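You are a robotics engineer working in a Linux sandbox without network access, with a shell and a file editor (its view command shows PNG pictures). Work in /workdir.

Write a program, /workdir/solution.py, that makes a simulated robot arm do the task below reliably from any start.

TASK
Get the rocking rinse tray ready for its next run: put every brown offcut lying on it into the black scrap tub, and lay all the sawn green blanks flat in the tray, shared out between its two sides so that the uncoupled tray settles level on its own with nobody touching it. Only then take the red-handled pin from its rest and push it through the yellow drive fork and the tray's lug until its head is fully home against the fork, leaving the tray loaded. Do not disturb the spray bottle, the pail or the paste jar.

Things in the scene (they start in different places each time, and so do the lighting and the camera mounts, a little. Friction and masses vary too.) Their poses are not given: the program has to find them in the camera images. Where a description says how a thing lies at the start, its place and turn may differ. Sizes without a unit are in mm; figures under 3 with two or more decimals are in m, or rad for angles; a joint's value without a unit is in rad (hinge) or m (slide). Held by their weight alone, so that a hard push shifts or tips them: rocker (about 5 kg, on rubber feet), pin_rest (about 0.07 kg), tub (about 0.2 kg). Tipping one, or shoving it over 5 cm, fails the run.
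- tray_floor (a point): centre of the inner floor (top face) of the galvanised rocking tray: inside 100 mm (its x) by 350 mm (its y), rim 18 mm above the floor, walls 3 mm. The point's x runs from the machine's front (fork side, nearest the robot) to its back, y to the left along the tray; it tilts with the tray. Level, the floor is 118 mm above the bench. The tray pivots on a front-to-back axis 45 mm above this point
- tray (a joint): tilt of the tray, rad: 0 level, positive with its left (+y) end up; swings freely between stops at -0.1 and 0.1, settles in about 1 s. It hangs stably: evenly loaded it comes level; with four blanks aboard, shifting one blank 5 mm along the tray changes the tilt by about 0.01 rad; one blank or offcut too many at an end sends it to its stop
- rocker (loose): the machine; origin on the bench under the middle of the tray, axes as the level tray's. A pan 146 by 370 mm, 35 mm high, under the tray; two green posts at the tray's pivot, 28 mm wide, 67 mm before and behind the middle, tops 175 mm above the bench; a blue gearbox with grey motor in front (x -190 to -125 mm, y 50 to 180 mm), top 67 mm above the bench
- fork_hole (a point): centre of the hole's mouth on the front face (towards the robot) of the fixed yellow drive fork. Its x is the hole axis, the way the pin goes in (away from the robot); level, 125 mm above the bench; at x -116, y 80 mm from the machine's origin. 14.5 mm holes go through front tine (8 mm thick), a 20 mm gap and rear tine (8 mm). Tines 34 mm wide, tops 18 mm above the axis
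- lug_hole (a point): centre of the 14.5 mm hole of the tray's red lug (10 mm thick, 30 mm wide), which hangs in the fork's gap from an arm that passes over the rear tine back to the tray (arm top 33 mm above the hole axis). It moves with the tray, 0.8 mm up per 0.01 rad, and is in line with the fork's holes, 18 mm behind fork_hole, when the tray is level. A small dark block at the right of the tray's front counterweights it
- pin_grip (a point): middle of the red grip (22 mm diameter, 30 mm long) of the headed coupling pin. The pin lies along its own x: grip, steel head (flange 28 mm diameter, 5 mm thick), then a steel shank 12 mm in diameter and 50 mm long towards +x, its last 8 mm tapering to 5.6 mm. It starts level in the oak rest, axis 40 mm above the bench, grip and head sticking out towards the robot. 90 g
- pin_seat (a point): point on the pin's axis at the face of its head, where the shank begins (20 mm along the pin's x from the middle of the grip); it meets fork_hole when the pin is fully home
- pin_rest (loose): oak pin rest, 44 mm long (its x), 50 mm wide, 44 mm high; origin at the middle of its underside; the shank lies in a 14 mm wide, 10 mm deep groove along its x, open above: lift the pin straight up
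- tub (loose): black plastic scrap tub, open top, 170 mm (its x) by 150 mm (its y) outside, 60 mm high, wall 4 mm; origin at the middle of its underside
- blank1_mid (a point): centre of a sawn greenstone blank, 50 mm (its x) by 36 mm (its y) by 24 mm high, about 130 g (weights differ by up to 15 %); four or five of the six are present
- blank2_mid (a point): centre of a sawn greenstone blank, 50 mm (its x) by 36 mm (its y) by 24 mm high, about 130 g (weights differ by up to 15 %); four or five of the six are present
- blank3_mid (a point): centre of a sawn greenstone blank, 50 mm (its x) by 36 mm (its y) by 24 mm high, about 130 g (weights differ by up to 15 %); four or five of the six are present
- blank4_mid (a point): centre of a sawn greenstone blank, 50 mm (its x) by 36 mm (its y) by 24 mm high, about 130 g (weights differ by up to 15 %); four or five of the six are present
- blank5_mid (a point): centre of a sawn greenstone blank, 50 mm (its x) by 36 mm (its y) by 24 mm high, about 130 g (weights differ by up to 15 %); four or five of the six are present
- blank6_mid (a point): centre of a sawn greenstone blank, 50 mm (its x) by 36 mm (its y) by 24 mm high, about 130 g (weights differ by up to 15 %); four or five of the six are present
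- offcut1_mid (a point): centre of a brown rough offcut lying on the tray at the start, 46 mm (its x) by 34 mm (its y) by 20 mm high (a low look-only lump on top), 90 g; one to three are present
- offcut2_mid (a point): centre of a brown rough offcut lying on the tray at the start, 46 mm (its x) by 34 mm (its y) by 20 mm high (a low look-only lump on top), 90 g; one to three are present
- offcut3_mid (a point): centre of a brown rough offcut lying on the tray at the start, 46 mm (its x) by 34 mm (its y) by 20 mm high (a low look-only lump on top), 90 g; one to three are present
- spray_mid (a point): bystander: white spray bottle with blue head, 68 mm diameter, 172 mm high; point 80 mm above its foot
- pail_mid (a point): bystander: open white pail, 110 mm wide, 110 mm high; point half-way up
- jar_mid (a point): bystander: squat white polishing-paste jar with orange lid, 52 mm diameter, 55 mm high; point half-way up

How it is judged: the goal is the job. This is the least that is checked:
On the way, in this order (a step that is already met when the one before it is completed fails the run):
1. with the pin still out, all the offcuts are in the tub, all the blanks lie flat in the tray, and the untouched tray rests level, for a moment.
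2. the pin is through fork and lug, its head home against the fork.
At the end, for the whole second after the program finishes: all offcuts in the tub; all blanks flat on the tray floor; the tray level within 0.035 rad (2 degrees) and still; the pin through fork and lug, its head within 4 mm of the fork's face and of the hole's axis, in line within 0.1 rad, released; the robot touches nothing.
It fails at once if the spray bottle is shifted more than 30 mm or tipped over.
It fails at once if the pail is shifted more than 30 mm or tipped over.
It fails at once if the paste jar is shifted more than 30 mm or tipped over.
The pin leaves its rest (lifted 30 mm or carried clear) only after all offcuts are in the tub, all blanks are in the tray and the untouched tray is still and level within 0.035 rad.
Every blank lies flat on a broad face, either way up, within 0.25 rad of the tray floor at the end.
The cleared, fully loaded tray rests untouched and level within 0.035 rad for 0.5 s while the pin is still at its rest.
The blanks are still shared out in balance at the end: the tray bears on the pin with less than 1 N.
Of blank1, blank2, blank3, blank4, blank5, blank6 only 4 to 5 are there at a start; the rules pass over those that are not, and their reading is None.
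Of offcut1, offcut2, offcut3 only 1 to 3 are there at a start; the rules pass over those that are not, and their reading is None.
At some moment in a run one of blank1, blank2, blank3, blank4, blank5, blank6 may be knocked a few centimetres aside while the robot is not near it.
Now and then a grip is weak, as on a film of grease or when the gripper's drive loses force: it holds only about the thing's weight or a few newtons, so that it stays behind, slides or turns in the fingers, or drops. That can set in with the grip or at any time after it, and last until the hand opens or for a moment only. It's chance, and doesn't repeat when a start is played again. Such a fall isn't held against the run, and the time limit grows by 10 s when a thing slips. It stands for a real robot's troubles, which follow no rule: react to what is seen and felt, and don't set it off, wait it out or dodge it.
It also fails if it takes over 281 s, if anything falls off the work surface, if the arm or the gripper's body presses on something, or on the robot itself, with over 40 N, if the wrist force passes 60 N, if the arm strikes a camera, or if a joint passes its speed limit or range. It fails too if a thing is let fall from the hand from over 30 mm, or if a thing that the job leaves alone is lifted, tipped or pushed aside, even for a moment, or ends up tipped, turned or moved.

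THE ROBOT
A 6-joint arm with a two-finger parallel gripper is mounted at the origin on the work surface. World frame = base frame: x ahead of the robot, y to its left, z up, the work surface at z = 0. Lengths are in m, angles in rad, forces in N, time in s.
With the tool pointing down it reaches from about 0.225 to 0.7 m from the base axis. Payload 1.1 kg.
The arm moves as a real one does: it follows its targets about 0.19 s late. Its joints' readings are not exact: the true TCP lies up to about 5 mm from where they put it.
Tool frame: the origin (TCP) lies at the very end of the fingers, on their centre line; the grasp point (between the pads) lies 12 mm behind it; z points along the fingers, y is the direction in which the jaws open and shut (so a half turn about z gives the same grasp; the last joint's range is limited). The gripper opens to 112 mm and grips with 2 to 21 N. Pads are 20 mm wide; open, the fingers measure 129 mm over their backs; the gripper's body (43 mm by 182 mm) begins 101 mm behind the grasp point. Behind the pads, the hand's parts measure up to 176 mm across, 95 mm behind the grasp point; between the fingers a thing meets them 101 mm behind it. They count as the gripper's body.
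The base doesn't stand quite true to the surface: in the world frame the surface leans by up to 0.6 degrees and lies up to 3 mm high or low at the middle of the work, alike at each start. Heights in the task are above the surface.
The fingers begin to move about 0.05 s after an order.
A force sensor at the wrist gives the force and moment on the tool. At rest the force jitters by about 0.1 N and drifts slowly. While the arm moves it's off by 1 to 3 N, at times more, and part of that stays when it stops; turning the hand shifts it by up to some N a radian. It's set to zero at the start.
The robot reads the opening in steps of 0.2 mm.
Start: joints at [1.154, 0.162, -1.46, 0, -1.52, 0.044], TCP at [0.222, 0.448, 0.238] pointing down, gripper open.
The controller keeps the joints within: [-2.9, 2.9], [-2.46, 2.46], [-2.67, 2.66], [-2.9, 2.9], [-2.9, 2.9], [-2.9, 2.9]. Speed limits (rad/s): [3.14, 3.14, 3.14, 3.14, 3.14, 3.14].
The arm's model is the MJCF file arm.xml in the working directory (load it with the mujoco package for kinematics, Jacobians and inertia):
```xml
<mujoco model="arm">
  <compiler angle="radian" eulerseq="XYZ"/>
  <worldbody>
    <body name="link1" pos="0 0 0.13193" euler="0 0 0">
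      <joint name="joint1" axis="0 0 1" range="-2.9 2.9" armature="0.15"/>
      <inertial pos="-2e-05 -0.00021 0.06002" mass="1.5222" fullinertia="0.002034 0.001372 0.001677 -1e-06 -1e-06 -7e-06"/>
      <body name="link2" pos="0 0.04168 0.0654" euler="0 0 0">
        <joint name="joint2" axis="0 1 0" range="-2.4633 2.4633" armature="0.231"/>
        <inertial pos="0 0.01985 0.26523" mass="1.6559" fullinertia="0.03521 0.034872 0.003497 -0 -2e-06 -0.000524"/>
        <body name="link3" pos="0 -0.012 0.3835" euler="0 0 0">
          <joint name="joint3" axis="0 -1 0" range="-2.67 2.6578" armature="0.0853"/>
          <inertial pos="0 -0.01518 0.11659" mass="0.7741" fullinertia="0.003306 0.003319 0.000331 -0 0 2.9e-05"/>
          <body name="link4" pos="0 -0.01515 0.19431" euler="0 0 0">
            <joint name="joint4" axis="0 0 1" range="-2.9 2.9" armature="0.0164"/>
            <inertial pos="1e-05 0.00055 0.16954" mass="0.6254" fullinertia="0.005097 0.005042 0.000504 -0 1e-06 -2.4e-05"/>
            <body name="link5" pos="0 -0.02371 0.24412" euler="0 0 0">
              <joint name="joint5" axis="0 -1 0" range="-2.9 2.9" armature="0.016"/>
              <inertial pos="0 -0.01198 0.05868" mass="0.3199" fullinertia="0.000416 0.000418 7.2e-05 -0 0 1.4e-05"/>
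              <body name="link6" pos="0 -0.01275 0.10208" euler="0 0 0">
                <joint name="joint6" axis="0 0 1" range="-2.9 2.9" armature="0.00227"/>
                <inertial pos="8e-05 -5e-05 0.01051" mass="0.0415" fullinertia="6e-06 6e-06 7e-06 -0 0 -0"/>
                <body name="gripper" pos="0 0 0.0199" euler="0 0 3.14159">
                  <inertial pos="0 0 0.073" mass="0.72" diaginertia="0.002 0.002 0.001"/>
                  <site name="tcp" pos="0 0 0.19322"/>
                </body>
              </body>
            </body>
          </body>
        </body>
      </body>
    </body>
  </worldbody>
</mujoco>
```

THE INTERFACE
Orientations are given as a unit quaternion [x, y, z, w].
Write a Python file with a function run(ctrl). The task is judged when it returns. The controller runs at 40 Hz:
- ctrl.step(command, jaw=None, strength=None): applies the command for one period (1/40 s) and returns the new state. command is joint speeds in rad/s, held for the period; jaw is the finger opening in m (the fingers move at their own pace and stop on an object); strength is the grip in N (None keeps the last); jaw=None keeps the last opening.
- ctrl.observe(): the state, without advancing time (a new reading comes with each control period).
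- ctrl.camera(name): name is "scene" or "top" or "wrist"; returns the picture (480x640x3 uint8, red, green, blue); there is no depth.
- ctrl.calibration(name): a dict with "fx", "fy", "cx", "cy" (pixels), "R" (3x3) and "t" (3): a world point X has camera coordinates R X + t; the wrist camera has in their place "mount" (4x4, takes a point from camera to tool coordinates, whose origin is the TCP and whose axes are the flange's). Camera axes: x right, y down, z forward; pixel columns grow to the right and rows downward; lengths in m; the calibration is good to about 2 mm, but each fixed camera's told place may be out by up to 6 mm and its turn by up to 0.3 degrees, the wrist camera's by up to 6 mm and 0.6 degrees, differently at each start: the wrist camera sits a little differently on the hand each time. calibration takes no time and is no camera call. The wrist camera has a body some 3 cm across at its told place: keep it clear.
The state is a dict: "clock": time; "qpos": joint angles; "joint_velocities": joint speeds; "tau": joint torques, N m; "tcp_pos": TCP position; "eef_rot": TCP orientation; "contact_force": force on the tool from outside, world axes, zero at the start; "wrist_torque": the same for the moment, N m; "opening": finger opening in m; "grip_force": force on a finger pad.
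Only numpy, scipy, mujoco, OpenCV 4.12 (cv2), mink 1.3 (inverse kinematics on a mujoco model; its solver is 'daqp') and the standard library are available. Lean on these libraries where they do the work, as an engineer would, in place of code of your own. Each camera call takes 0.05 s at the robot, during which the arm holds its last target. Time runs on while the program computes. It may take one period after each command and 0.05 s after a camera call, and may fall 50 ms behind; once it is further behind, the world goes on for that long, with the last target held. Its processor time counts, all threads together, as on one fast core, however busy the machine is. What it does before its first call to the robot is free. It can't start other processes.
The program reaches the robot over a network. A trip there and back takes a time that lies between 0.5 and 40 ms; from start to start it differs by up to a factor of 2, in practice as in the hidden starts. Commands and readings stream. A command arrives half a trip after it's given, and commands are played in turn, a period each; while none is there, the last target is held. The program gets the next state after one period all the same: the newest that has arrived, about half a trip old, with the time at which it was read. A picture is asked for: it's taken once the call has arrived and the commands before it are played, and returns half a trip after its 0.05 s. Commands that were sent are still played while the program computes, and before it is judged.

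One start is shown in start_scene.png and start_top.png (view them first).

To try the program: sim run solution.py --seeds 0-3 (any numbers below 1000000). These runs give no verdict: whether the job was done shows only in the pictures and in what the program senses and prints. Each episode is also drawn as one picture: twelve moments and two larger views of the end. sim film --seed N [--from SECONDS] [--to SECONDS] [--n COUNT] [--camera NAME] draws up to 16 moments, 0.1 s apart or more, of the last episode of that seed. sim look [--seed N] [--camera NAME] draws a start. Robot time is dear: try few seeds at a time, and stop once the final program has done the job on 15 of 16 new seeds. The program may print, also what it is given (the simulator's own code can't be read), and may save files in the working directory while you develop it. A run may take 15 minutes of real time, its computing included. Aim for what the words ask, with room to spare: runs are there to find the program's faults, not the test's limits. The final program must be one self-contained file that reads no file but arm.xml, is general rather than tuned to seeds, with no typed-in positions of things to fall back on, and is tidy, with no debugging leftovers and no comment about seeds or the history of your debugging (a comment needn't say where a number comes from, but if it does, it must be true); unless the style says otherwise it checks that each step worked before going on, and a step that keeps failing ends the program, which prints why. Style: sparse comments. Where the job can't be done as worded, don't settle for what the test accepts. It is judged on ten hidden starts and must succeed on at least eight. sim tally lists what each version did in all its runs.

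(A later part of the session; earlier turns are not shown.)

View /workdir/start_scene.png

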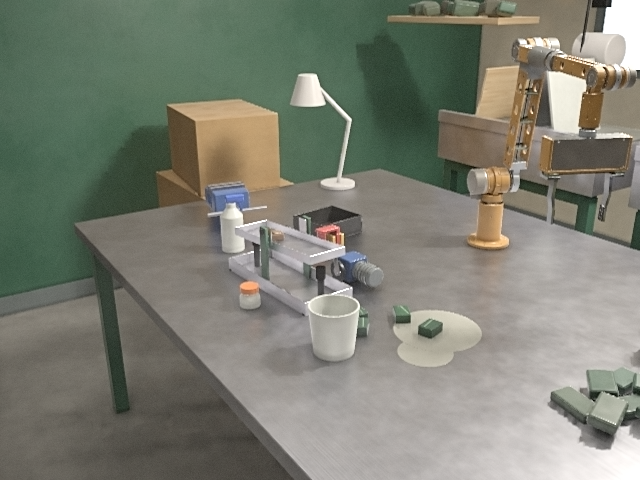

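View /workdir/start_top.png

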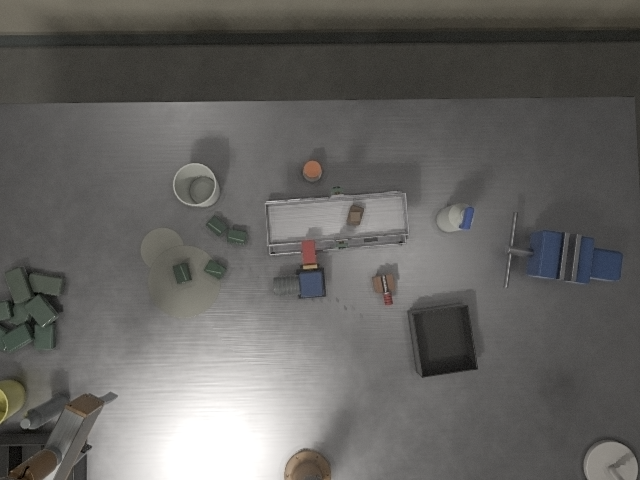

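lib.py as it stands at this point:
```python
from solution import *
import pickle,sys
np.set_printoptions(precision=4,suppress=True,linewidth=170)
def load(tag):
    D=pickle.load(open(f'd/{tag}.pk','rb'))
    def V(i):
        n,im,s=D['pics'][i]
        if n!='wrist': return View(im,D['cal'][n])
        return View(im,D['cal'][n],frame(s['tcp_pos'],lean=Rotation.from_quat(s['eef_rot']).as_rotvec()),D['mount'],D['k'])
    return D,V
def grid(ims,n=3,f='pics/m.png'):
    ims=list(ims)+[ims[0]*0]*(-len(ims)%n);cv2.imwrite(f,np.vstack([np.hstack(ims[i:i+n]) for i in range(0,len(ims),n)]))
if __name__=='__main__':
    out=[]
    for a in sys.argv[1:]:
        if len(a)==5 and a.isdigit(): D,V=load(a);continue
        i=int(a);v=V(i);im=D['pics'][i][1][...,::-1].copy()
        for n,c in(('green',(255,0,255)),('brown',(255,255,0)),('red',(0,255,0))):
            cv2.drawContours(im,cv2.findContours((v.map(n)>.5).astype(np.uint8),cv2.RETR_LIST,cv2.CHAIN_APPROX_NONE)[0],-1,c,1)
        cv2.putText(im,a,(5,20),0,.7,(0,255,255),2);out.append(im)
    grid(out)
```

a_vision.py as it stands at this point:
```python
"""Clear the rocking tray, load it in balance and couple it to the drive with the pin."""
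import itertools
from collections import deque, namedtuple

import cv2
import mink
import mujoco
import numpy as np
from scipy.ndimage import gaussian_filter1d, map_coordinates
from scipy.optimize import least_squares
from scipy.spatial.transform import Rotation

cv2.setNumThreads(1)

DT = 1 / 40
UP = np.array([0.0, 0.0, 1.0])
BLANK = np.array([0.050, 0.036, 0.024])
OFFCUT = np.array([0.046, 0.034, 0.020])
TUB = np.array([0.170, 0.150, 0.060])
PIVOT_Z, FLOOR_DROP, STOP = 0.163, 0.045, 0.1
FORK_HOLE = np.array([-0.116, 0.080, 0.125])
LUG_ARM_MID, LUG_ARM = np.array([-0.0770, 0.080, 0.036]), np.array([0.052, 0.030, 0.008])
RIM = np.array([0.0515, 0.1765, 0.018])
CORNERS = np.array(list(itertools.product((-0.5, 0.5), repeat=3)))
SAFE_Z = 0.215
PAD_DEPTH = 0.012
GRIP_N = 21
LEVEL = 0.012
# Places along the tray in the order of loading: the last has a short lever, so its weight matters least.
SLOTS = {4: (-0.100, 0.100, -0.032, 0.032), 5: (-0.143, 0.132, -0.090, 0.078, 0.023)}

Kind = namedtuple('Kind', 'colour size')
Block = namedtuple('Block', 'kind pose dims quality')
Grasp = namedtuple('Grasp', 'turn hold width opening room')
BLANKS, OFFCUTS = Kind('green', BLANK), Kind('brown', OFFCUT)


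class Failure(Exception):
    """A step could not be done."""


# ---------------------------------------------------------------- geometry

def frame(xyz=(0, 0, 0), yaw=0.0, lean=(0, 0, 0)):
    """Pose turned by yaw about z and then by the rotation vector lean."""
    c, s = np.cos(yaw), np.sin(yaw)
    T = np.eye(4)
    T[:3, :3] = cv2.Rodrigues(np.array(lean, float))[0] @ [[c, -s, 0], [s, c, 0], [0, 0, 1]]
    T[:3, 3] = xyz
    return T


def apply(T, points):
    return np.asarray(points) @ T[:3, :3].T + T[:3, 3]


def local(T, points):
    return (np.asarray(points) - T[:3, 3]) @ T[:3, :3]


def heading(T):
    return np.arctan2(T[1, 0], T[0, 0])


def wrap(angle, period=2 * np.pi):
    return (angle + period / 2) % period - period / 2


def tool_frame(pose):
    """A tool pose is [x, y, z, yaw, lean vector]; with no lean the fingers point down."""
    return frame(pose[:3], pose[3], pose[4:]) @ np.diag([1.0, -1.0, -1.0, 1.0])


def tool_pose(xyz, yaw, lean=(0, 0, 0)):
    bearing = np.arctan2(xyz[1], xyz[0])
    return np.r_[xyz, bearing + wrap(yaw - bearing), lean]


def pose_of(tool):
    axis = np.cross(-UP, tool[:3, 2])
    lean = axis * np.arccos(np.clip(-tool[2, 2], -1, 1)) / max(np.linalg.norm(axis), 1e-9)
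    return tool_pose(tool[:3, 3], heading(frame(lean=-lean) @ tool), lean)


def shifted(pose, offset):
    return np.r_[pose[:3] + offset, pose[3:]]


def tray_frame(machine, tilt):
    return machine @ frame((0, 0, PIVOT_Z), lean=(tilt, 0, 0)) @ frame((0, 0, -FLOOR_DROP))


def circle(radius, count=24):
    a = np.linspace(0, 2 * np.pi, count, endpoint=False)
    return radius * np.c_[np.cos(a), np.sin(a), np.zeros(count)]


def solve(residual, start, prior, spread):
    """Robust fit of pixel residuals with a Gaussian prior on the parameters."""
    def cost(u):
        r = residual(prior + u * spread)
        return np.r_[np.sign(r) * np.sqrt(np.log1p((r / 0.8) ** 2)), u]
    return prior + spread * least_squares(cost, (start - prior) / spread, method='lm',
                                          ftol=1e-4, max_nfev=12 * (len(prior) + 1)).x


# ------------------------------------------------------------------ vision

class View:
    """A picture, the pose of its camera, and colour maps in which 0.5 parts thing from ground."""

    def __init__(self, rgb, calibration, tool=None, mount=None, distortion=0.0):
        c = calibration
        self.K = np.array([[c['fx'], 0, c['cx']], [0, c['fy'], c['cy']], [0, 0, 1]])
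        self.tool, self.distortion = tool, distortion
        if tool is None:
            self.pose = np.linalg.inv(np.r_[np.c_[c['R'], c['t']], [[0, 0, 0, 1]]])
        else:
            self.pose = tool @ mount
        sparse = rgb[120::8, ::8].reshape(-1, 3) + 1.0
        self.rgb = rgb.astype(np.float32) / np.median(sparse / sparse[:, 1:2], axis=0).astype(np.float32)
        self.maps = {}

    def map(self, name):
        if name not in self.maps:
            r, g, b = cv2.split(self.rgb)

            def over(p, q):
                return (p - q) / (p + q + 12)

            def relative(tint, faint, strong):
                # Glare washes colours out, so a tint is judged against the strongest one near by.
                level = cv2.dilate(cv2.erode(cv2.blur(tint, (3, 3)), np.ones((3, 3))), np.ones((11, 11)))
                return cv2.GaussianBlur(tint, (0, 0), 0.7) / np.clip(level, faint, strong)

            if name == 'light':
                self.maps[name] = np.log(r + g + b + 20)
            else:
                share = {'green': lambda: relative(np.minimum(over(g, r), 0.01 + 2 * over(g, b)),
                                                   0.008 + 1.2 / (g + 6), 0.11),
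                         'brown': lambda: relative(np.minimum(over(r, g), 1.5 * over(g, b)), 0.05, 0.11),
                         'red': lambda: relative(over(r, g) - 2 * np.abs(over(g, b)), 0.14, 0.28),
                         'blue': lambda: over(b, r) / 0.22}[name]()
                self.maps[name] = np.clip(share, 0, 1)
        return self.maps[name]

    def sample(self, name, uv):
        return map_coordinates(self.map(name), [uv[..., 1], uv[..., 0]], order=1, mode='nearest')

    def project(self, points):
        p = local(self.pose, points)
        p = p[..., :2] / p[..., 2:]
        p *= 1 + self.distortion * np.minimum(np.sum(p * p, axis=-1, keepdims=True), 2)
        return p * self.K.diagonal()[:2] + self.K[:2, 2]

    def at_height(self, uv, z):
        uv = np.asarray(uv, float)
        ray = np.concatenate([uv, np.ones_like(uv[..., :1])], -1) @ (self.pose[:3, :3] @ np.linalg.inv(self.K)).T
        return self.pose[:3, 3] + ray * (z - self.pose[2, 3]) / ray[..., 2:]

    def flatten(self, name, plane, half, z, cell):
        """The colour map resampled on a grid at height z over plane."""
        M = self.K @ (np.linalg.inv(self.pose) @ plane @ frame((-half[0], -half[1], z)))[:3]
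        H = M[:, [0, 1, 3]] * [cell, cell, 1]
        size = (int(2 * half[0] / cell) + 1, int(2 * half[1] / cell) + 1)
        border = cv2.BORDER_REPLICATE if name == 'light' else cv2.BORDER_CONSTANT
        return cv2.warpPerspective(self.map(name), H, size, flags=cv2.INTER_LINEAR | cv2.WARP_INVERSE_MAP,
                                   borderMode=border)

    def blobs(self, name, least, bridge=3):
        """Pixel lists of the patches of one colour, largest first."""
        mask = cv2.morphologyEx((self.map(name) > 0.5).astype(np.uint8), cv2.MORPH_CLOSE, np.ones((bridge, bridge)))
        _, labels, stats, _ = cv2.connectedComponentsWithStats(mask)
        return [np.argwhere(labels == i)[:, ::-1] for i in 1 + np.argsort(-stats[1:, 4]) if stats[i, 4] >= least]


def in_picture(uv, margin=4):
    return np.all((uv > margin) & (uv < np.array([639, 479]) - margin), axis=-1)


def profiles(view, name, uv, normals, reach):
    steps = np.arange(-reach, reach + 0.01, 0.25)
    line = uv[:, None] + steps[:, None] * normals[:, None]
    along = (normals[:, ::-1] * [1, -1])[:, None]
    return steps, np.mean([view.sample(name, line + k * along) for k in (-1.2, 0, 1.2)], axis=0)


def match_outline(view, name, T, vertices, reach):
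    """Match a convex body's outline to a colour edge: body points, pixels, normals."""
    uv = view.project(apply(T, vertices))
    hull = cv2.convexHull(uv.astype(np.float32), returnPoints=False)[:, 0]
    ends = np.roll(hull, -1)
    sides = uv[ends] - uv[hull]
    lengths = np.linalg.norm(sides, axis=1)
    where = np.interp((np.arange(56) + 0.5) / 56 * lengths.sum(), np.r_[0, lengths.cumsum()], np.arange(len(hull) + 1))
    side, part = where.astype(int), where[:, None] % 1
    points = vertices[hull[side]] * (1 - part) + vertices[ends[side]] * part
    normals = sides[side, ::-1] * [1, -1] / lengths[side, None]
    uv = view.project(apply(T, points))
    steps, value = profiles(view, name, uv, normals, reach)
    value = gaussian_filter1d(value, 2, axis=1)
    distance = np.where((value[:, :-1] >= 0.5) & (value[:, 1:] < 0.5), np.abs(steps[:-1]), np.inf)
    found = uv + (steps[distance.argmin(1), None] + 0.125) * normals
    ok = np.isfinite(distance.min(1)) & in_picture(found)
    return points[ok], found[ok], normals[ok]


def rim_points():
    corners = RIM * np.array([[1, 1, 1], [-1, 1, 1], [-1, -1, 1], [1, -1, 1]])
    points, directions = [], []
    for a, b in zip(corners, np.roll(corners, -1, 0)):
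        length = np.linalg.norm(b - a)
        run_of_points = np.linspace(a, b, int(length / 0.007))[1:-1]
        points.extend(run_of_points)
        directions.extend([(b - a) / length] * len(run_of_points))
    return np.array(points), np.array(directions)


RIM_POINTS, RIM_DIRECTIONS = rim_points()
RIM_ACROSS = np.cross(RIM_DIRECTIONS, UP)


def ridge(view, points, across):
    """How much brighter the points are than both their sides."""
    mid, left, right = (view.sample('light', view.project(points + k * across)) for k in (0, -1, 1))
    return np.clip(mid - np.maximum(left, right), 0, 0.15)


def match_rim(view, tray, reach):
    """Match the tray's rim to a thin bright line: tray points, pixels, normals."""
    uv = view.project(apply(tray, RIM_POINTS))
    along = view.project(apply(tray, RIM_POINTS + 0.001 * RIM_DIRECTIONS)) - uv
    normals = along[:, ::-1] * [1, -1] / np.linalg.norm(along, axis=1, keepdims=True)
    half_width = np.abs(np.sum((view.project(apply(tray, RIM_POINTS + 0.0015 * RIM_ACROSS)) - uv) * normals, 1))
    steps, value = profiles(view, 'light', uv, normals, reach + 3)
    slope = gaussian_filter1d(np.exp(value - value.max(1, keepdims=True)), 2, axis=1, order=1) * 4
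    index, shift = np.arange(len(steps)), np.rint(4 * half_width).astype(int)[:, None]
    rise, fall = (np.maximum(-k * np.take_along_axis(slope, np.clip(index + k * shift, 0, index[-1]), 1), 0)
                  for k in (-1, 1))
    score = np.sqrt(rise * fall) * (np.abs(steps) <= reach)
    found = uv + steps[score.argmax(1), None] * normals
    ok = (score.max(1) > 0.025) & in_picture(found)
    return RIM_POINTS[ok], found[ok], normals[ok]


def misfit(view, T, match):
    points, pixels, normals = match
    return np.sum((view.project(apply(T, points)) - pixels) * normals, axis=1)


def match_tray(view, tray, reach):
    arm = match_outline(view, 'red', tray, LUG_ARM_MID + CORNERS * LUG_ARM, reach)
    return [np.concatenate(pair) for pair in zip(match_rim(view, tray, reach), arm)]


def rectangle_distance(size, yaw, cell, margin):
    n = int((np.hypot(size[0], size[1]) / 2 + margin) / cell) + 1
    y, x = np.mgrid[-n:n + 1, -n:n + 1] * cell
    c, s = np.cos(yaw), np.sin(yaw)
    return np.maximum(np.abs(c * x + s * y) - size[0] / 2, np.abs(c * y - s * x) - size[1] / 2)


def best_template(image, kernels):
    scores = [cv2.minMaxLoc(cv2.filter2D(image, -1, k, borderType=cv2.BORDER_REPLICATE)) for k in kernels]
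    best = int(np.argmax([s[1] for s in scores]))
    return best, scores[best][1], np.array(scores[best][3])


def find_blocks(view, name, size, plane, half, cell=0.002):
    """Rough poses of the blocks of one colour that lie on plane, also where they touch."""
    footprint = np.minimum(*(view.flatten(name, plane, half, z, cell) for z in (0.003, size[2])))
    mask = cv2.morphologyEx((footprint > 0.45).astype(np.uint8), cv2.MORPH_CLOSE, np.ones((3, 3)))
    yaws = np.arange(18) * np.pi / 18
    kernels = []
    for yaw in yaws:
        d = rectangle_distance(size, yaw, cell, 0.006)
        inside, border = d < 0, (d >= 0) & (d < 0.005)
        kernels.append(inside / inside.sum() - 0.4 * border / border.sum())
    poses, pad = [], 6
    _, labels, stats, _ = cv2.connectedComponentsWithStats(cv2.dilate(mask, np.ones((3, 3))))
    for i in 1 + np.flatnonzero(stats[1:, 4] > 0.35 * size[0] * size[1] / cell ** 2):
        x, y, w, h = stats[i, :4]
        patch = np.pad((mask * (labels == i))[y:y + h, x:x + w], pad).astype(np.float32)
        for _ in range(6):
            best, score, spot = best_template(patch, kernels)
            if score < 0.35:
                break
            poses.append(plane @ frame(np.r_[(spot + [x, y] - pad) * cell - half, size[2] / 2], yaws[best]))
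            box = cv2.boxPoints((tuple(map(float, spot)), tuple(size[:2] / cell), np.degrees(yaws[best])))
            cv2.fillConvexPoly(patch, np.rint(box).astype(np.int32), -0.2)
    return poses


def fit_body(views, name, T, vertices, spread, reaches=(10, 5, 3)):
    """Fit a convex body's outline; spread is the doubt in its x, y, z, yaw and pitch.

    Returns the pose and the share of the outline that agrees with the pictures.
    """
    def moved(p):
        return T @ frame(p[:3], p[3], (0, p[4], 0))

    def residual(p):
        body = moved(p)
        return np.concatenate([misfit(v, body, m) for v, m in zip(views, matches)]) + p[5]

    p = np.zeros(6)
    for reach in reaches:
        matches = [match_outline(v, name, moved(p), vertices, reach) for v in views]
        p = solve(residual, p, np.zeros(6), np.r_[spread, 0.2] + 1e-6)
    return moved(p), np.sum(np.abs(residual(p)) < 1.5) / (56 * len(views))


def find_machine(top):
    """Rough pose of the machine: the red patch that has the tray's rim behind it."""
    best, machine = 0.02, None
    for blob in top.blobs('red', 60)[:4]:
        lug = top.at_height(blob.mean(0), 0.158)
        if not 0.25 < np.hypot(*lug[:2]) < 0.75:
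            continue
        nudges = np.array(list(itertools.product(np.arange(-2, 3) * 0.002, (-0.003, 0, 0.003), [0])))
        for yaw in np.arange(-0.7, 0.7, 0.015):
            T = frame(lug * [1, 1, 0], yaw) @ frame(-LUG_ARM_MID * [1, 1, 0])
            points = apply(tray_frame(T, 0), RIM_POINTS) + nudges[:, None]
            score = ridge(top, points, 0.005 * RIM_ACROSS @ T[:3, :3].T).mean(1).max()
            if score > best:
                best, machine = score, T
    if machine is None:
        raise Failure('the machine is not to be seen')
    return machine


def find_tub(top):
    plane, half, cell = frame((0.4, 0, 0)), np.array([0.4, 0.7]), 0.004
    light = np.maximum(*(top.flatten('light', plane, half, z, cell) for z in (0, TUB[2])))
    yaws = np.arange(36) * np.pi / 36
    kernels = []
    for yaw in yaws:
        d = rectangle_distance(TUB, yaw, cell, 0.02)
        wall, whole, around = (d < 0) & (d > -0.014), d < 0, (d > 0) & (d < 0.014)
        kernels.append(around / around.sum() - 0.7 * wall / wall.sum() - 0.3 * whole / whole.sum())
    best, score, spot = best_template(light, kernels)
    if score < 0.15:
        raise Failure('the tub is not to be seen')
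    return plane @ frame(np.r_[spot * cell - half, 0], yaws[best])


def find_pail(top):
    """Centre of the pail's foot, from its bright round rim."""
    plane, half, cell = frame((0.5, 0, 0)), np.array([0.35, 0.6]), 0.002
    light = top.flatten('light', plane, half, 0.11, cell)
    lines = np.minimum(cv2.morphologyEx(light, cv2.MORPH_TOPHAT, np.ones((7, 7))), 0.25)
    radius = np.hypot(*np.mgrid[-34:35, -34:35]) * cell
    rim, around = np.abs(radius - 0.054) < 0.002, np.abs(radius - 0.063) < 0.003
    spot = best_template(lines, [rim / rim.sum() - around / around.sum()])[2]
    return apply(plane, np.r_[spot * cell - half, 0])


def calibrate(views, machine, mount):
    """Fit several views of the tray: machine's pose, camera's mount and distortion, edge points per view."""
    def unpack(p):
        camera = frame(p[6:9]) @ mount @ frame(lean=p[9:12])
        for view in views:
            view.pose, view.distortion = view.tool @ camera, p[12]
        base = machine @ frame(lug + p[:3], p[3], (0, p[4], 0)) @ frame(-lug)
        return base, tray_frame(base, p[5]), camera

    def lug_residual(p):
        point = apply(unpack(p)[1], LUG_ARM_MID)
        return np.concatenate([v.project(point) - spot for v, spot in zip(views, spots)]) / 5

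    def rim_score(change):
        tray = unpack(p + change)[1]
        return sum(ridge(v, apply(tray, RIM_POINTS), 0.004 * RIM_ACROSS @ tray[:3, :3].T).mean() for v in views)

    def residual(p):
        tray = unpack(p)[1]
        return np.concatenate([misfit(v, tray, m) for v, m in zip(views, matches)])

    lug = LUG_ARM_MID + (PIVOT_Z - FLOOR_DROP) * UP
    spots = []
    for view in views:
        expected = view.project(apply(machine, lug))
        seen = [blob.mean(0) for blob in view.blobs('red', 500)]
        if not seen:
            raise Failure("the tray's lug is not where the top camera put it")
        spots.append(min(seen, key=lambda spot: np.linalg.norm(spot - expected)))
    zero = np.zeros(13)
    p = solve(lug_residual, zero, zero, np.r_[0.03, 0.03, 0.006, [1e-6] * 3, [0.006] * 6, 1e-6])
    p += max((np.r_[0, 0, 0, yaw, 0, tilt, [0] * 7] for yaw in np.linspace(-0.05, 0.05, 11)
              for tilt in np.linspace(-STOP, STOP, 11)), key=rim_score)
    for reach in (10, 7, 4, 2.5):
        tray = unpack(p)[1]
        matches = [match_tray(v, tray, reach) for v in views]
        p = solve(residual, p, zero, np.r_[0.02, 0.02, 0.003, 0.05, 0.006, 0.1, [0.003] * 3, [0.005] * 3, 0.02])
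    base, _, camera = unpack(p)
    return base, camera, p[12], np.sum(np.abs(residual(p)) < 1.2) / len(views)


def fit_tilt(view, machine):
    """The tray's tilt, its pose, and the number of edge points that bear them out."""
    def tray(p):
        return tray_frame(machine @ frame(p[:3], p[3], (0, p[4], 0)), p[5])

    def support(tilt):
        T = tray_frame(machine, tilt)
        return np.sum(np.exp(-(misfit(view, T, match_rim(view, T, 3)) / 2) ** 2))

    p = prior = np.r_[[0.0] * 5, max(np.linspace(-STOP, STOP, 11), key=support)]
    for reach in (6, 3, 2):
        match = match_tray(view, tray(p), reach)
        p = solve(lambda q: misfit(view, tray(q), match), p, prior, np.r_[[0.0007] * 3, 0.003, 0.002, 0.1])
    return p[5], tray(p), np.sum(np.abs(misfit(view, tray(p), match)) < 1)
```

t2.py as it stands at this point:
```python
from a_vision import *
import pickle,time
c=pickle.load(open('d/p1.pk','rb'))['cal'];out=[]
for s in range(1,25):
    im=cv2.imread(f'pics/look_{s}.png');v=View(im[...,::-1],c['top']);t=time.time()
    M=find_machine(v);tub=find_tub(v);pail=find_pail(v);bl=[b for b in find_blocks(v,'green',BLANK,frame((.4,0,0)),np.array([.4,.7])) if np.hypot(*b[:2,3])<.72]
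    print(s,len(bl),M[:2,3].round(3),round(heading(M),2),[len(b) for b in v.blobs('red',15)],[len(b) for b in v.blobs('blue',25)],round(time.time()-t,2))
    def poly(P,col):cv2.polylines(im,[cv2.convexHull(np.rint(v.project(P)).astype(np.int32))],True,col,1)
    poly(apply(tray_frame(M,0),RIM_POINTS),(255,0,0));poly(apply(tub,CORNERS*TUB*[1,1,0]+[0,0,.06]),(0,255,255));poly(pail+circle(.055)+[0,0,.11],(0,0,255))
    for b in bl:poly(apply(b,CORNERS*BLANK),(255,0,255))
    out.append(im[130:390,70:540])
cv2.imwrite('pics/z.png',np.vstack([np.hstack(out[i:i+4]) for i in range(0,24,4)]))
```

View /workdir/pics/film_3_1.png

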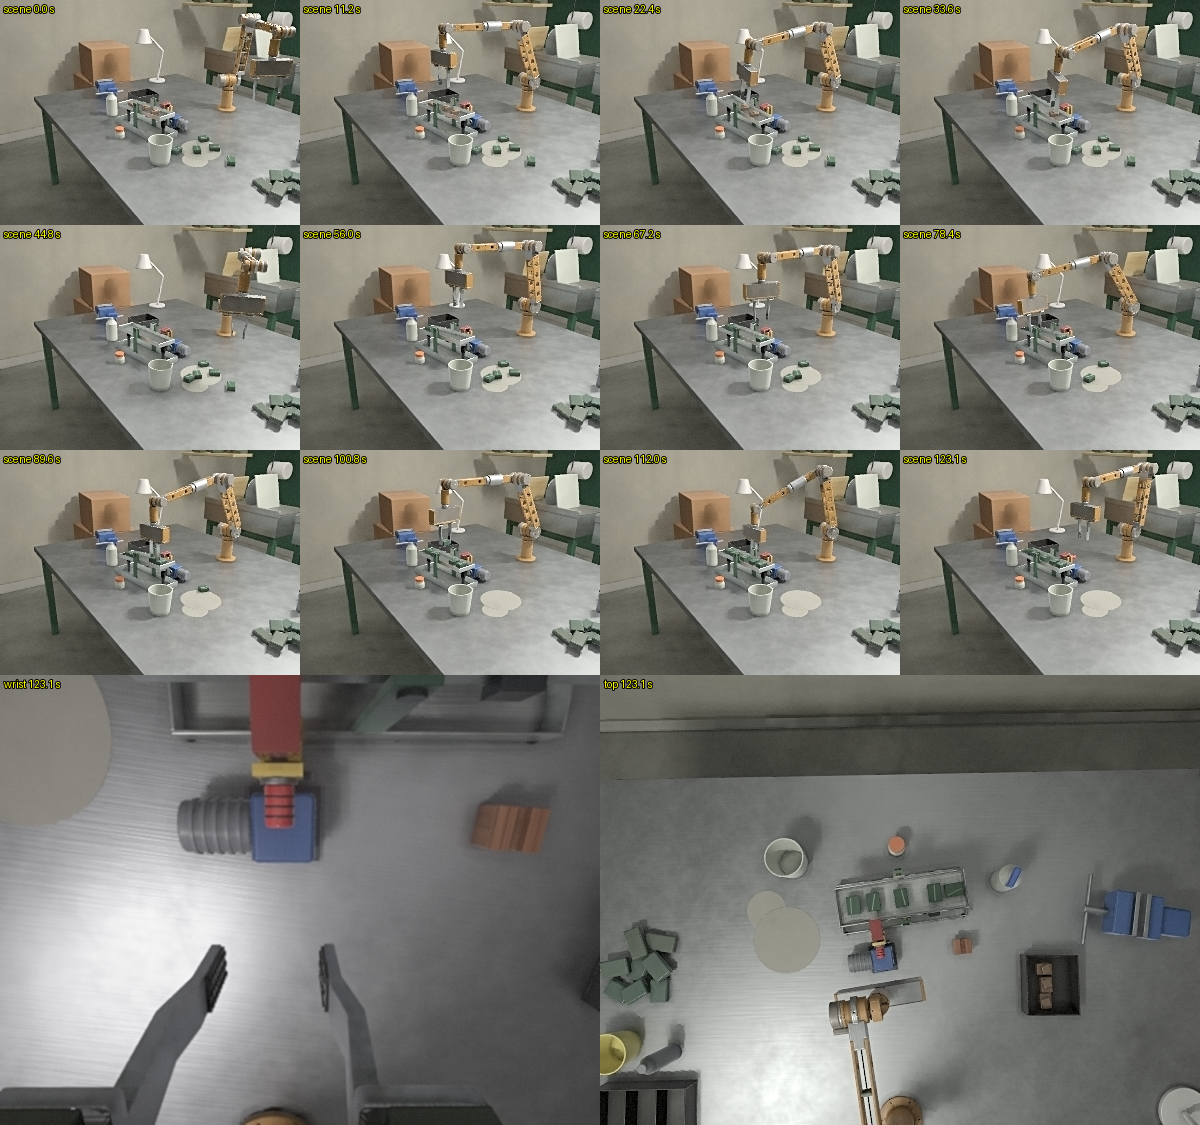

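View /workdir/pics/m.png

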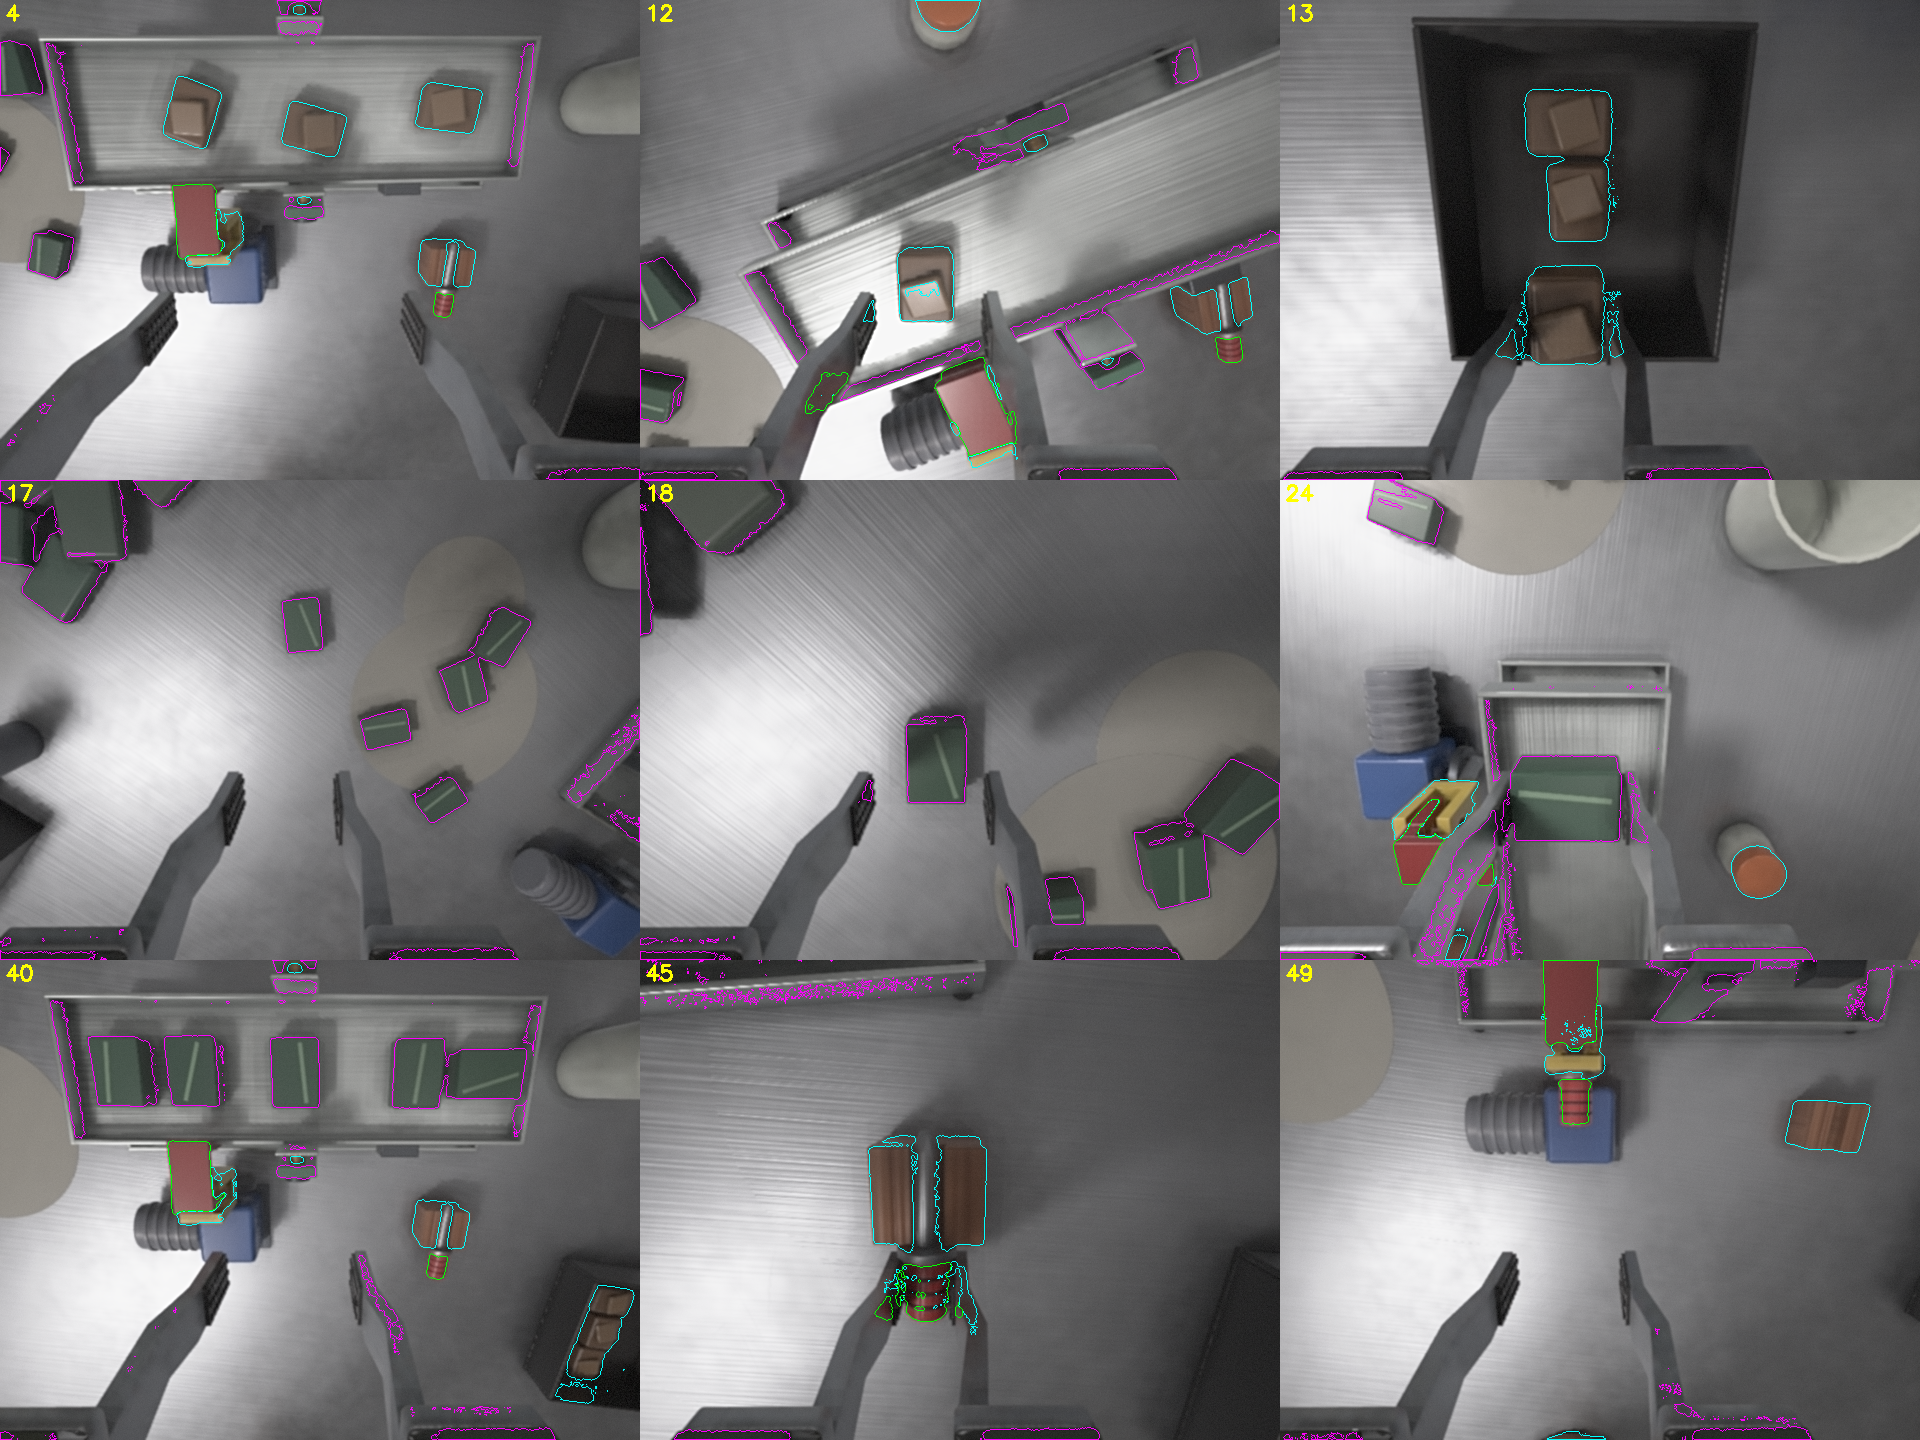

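```bash
cd /workdir; cat > t4.py <<'E'
from lib import *
D,V=load(sys.argv[1]);M=D['machine'];cam=D['mount'];vs=[];ms=[];ts=[]
for i,(n,_,s) in enumerate(D['pics']):
    if n=='wrist' and np.linalg.norm((s['tcp_pos']-M[:3,3])[:2])<.17:
        v=V(i);t,T,sup=fit_tilt(v,M);m=match_rim(v,T,3)
        if sup>50: vs.append(v);ms.append(m);ts.append(t)
print(len(vs))
def res(p):
    c_=frame(p[6:9])@cam@frame(lean=p[9:12]);o=[]
    for k,(v,m) in enumerate(zip(vs,ms)):
        q=local(v.tool@c_,apply(tray_frame(M@frame(p[:3],p[3],(0,p[4],0)),ts[k]+p[16+k]),m[0]*[1+p[5],1,1]));x=q[:,:2]/q[:,2:]
        o.append(((x*(1+p[12]+p[13]*(x**2).sum(1,keepdims=True))*v.K[0,0]+v.K[:2,2]+p[14:16]-m[1])*m[2]).sum(1))
    return np.r_[np.concatenate(o),p[14:16]*.2]
r=least_squares(res,np.zeros(16+len(vs)),loss='cauchy',f_scale=.7,x_scale='jac');print(r.x[:16],np.median(np.abs(r.fun)))
E
python3 t4.py 89809
python3 - <<'E'
s=open('a_vision.py').read()
s=s.replace('''                # Glare washes colours out, so a tint is judged against the strongest one near by.
''','''                # Lamps tint the bench and glare washes colours out, so a tint is judged against its surroundings.
                if self.tool is None:
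                    coarse = np.clip(128 + 2000 * cv2.resize(tint, (160, 120), interpolation=cv2.INTER_AREA), 88, 168)
                    ground = cv2.resize(cv2.medianBlur(coarse.round().astype(np.uint8), 21), (640, 480))
                    tint = tint - np.maximum(ground.astype(np.float32) - 128, 0) / 2000
''')
s=s.replace("0.008 + 1.2 / (g + 6), 0.11)","(0.007 if self.tool is None else 0.018) + 1.8 / (g + 6), 0.11)")
open('a_vision.py','w').write(s)
E
for s in $(seq 25 48); do sim look --seed $s --camera top >/dev/null; done
sed -i 's/range(1,25)/range(1,49)/; s/range(0,24,4)/range(24,48,4)/' t2.py; python3 t2.py | awk '{printf "%s:%s ",$1,$2}'
```

View /workdir/pics/z.png

```text
24
[ 0.0006 -0.0002 -0.0004 -0.0017 -0.0033 -0.0019 -0.0005 -0.0004  0.0014 -0.0023 -0.0012  0.003   0.0015 -0.0072 -1.3344  1.5823] 0.31197816063145695
1:5 2:7 3:11 4:10 5:9 6:13 7:4 8:10 9:5 10:4 11:5 12:5 13:5 14:6 15:7 16:4 17:8 18:5 19:5 20:4 21:4 22:13 23:6 24:5 25:13 26:7 27:4 28:6 29:5 30:4 31:5 32:4 33:5 34:8 35:5 36:4 37:4 38:4 39:5 40:5 41:4 42:6 43:5 44:4 45:5 46:7 47:4 48:7
```

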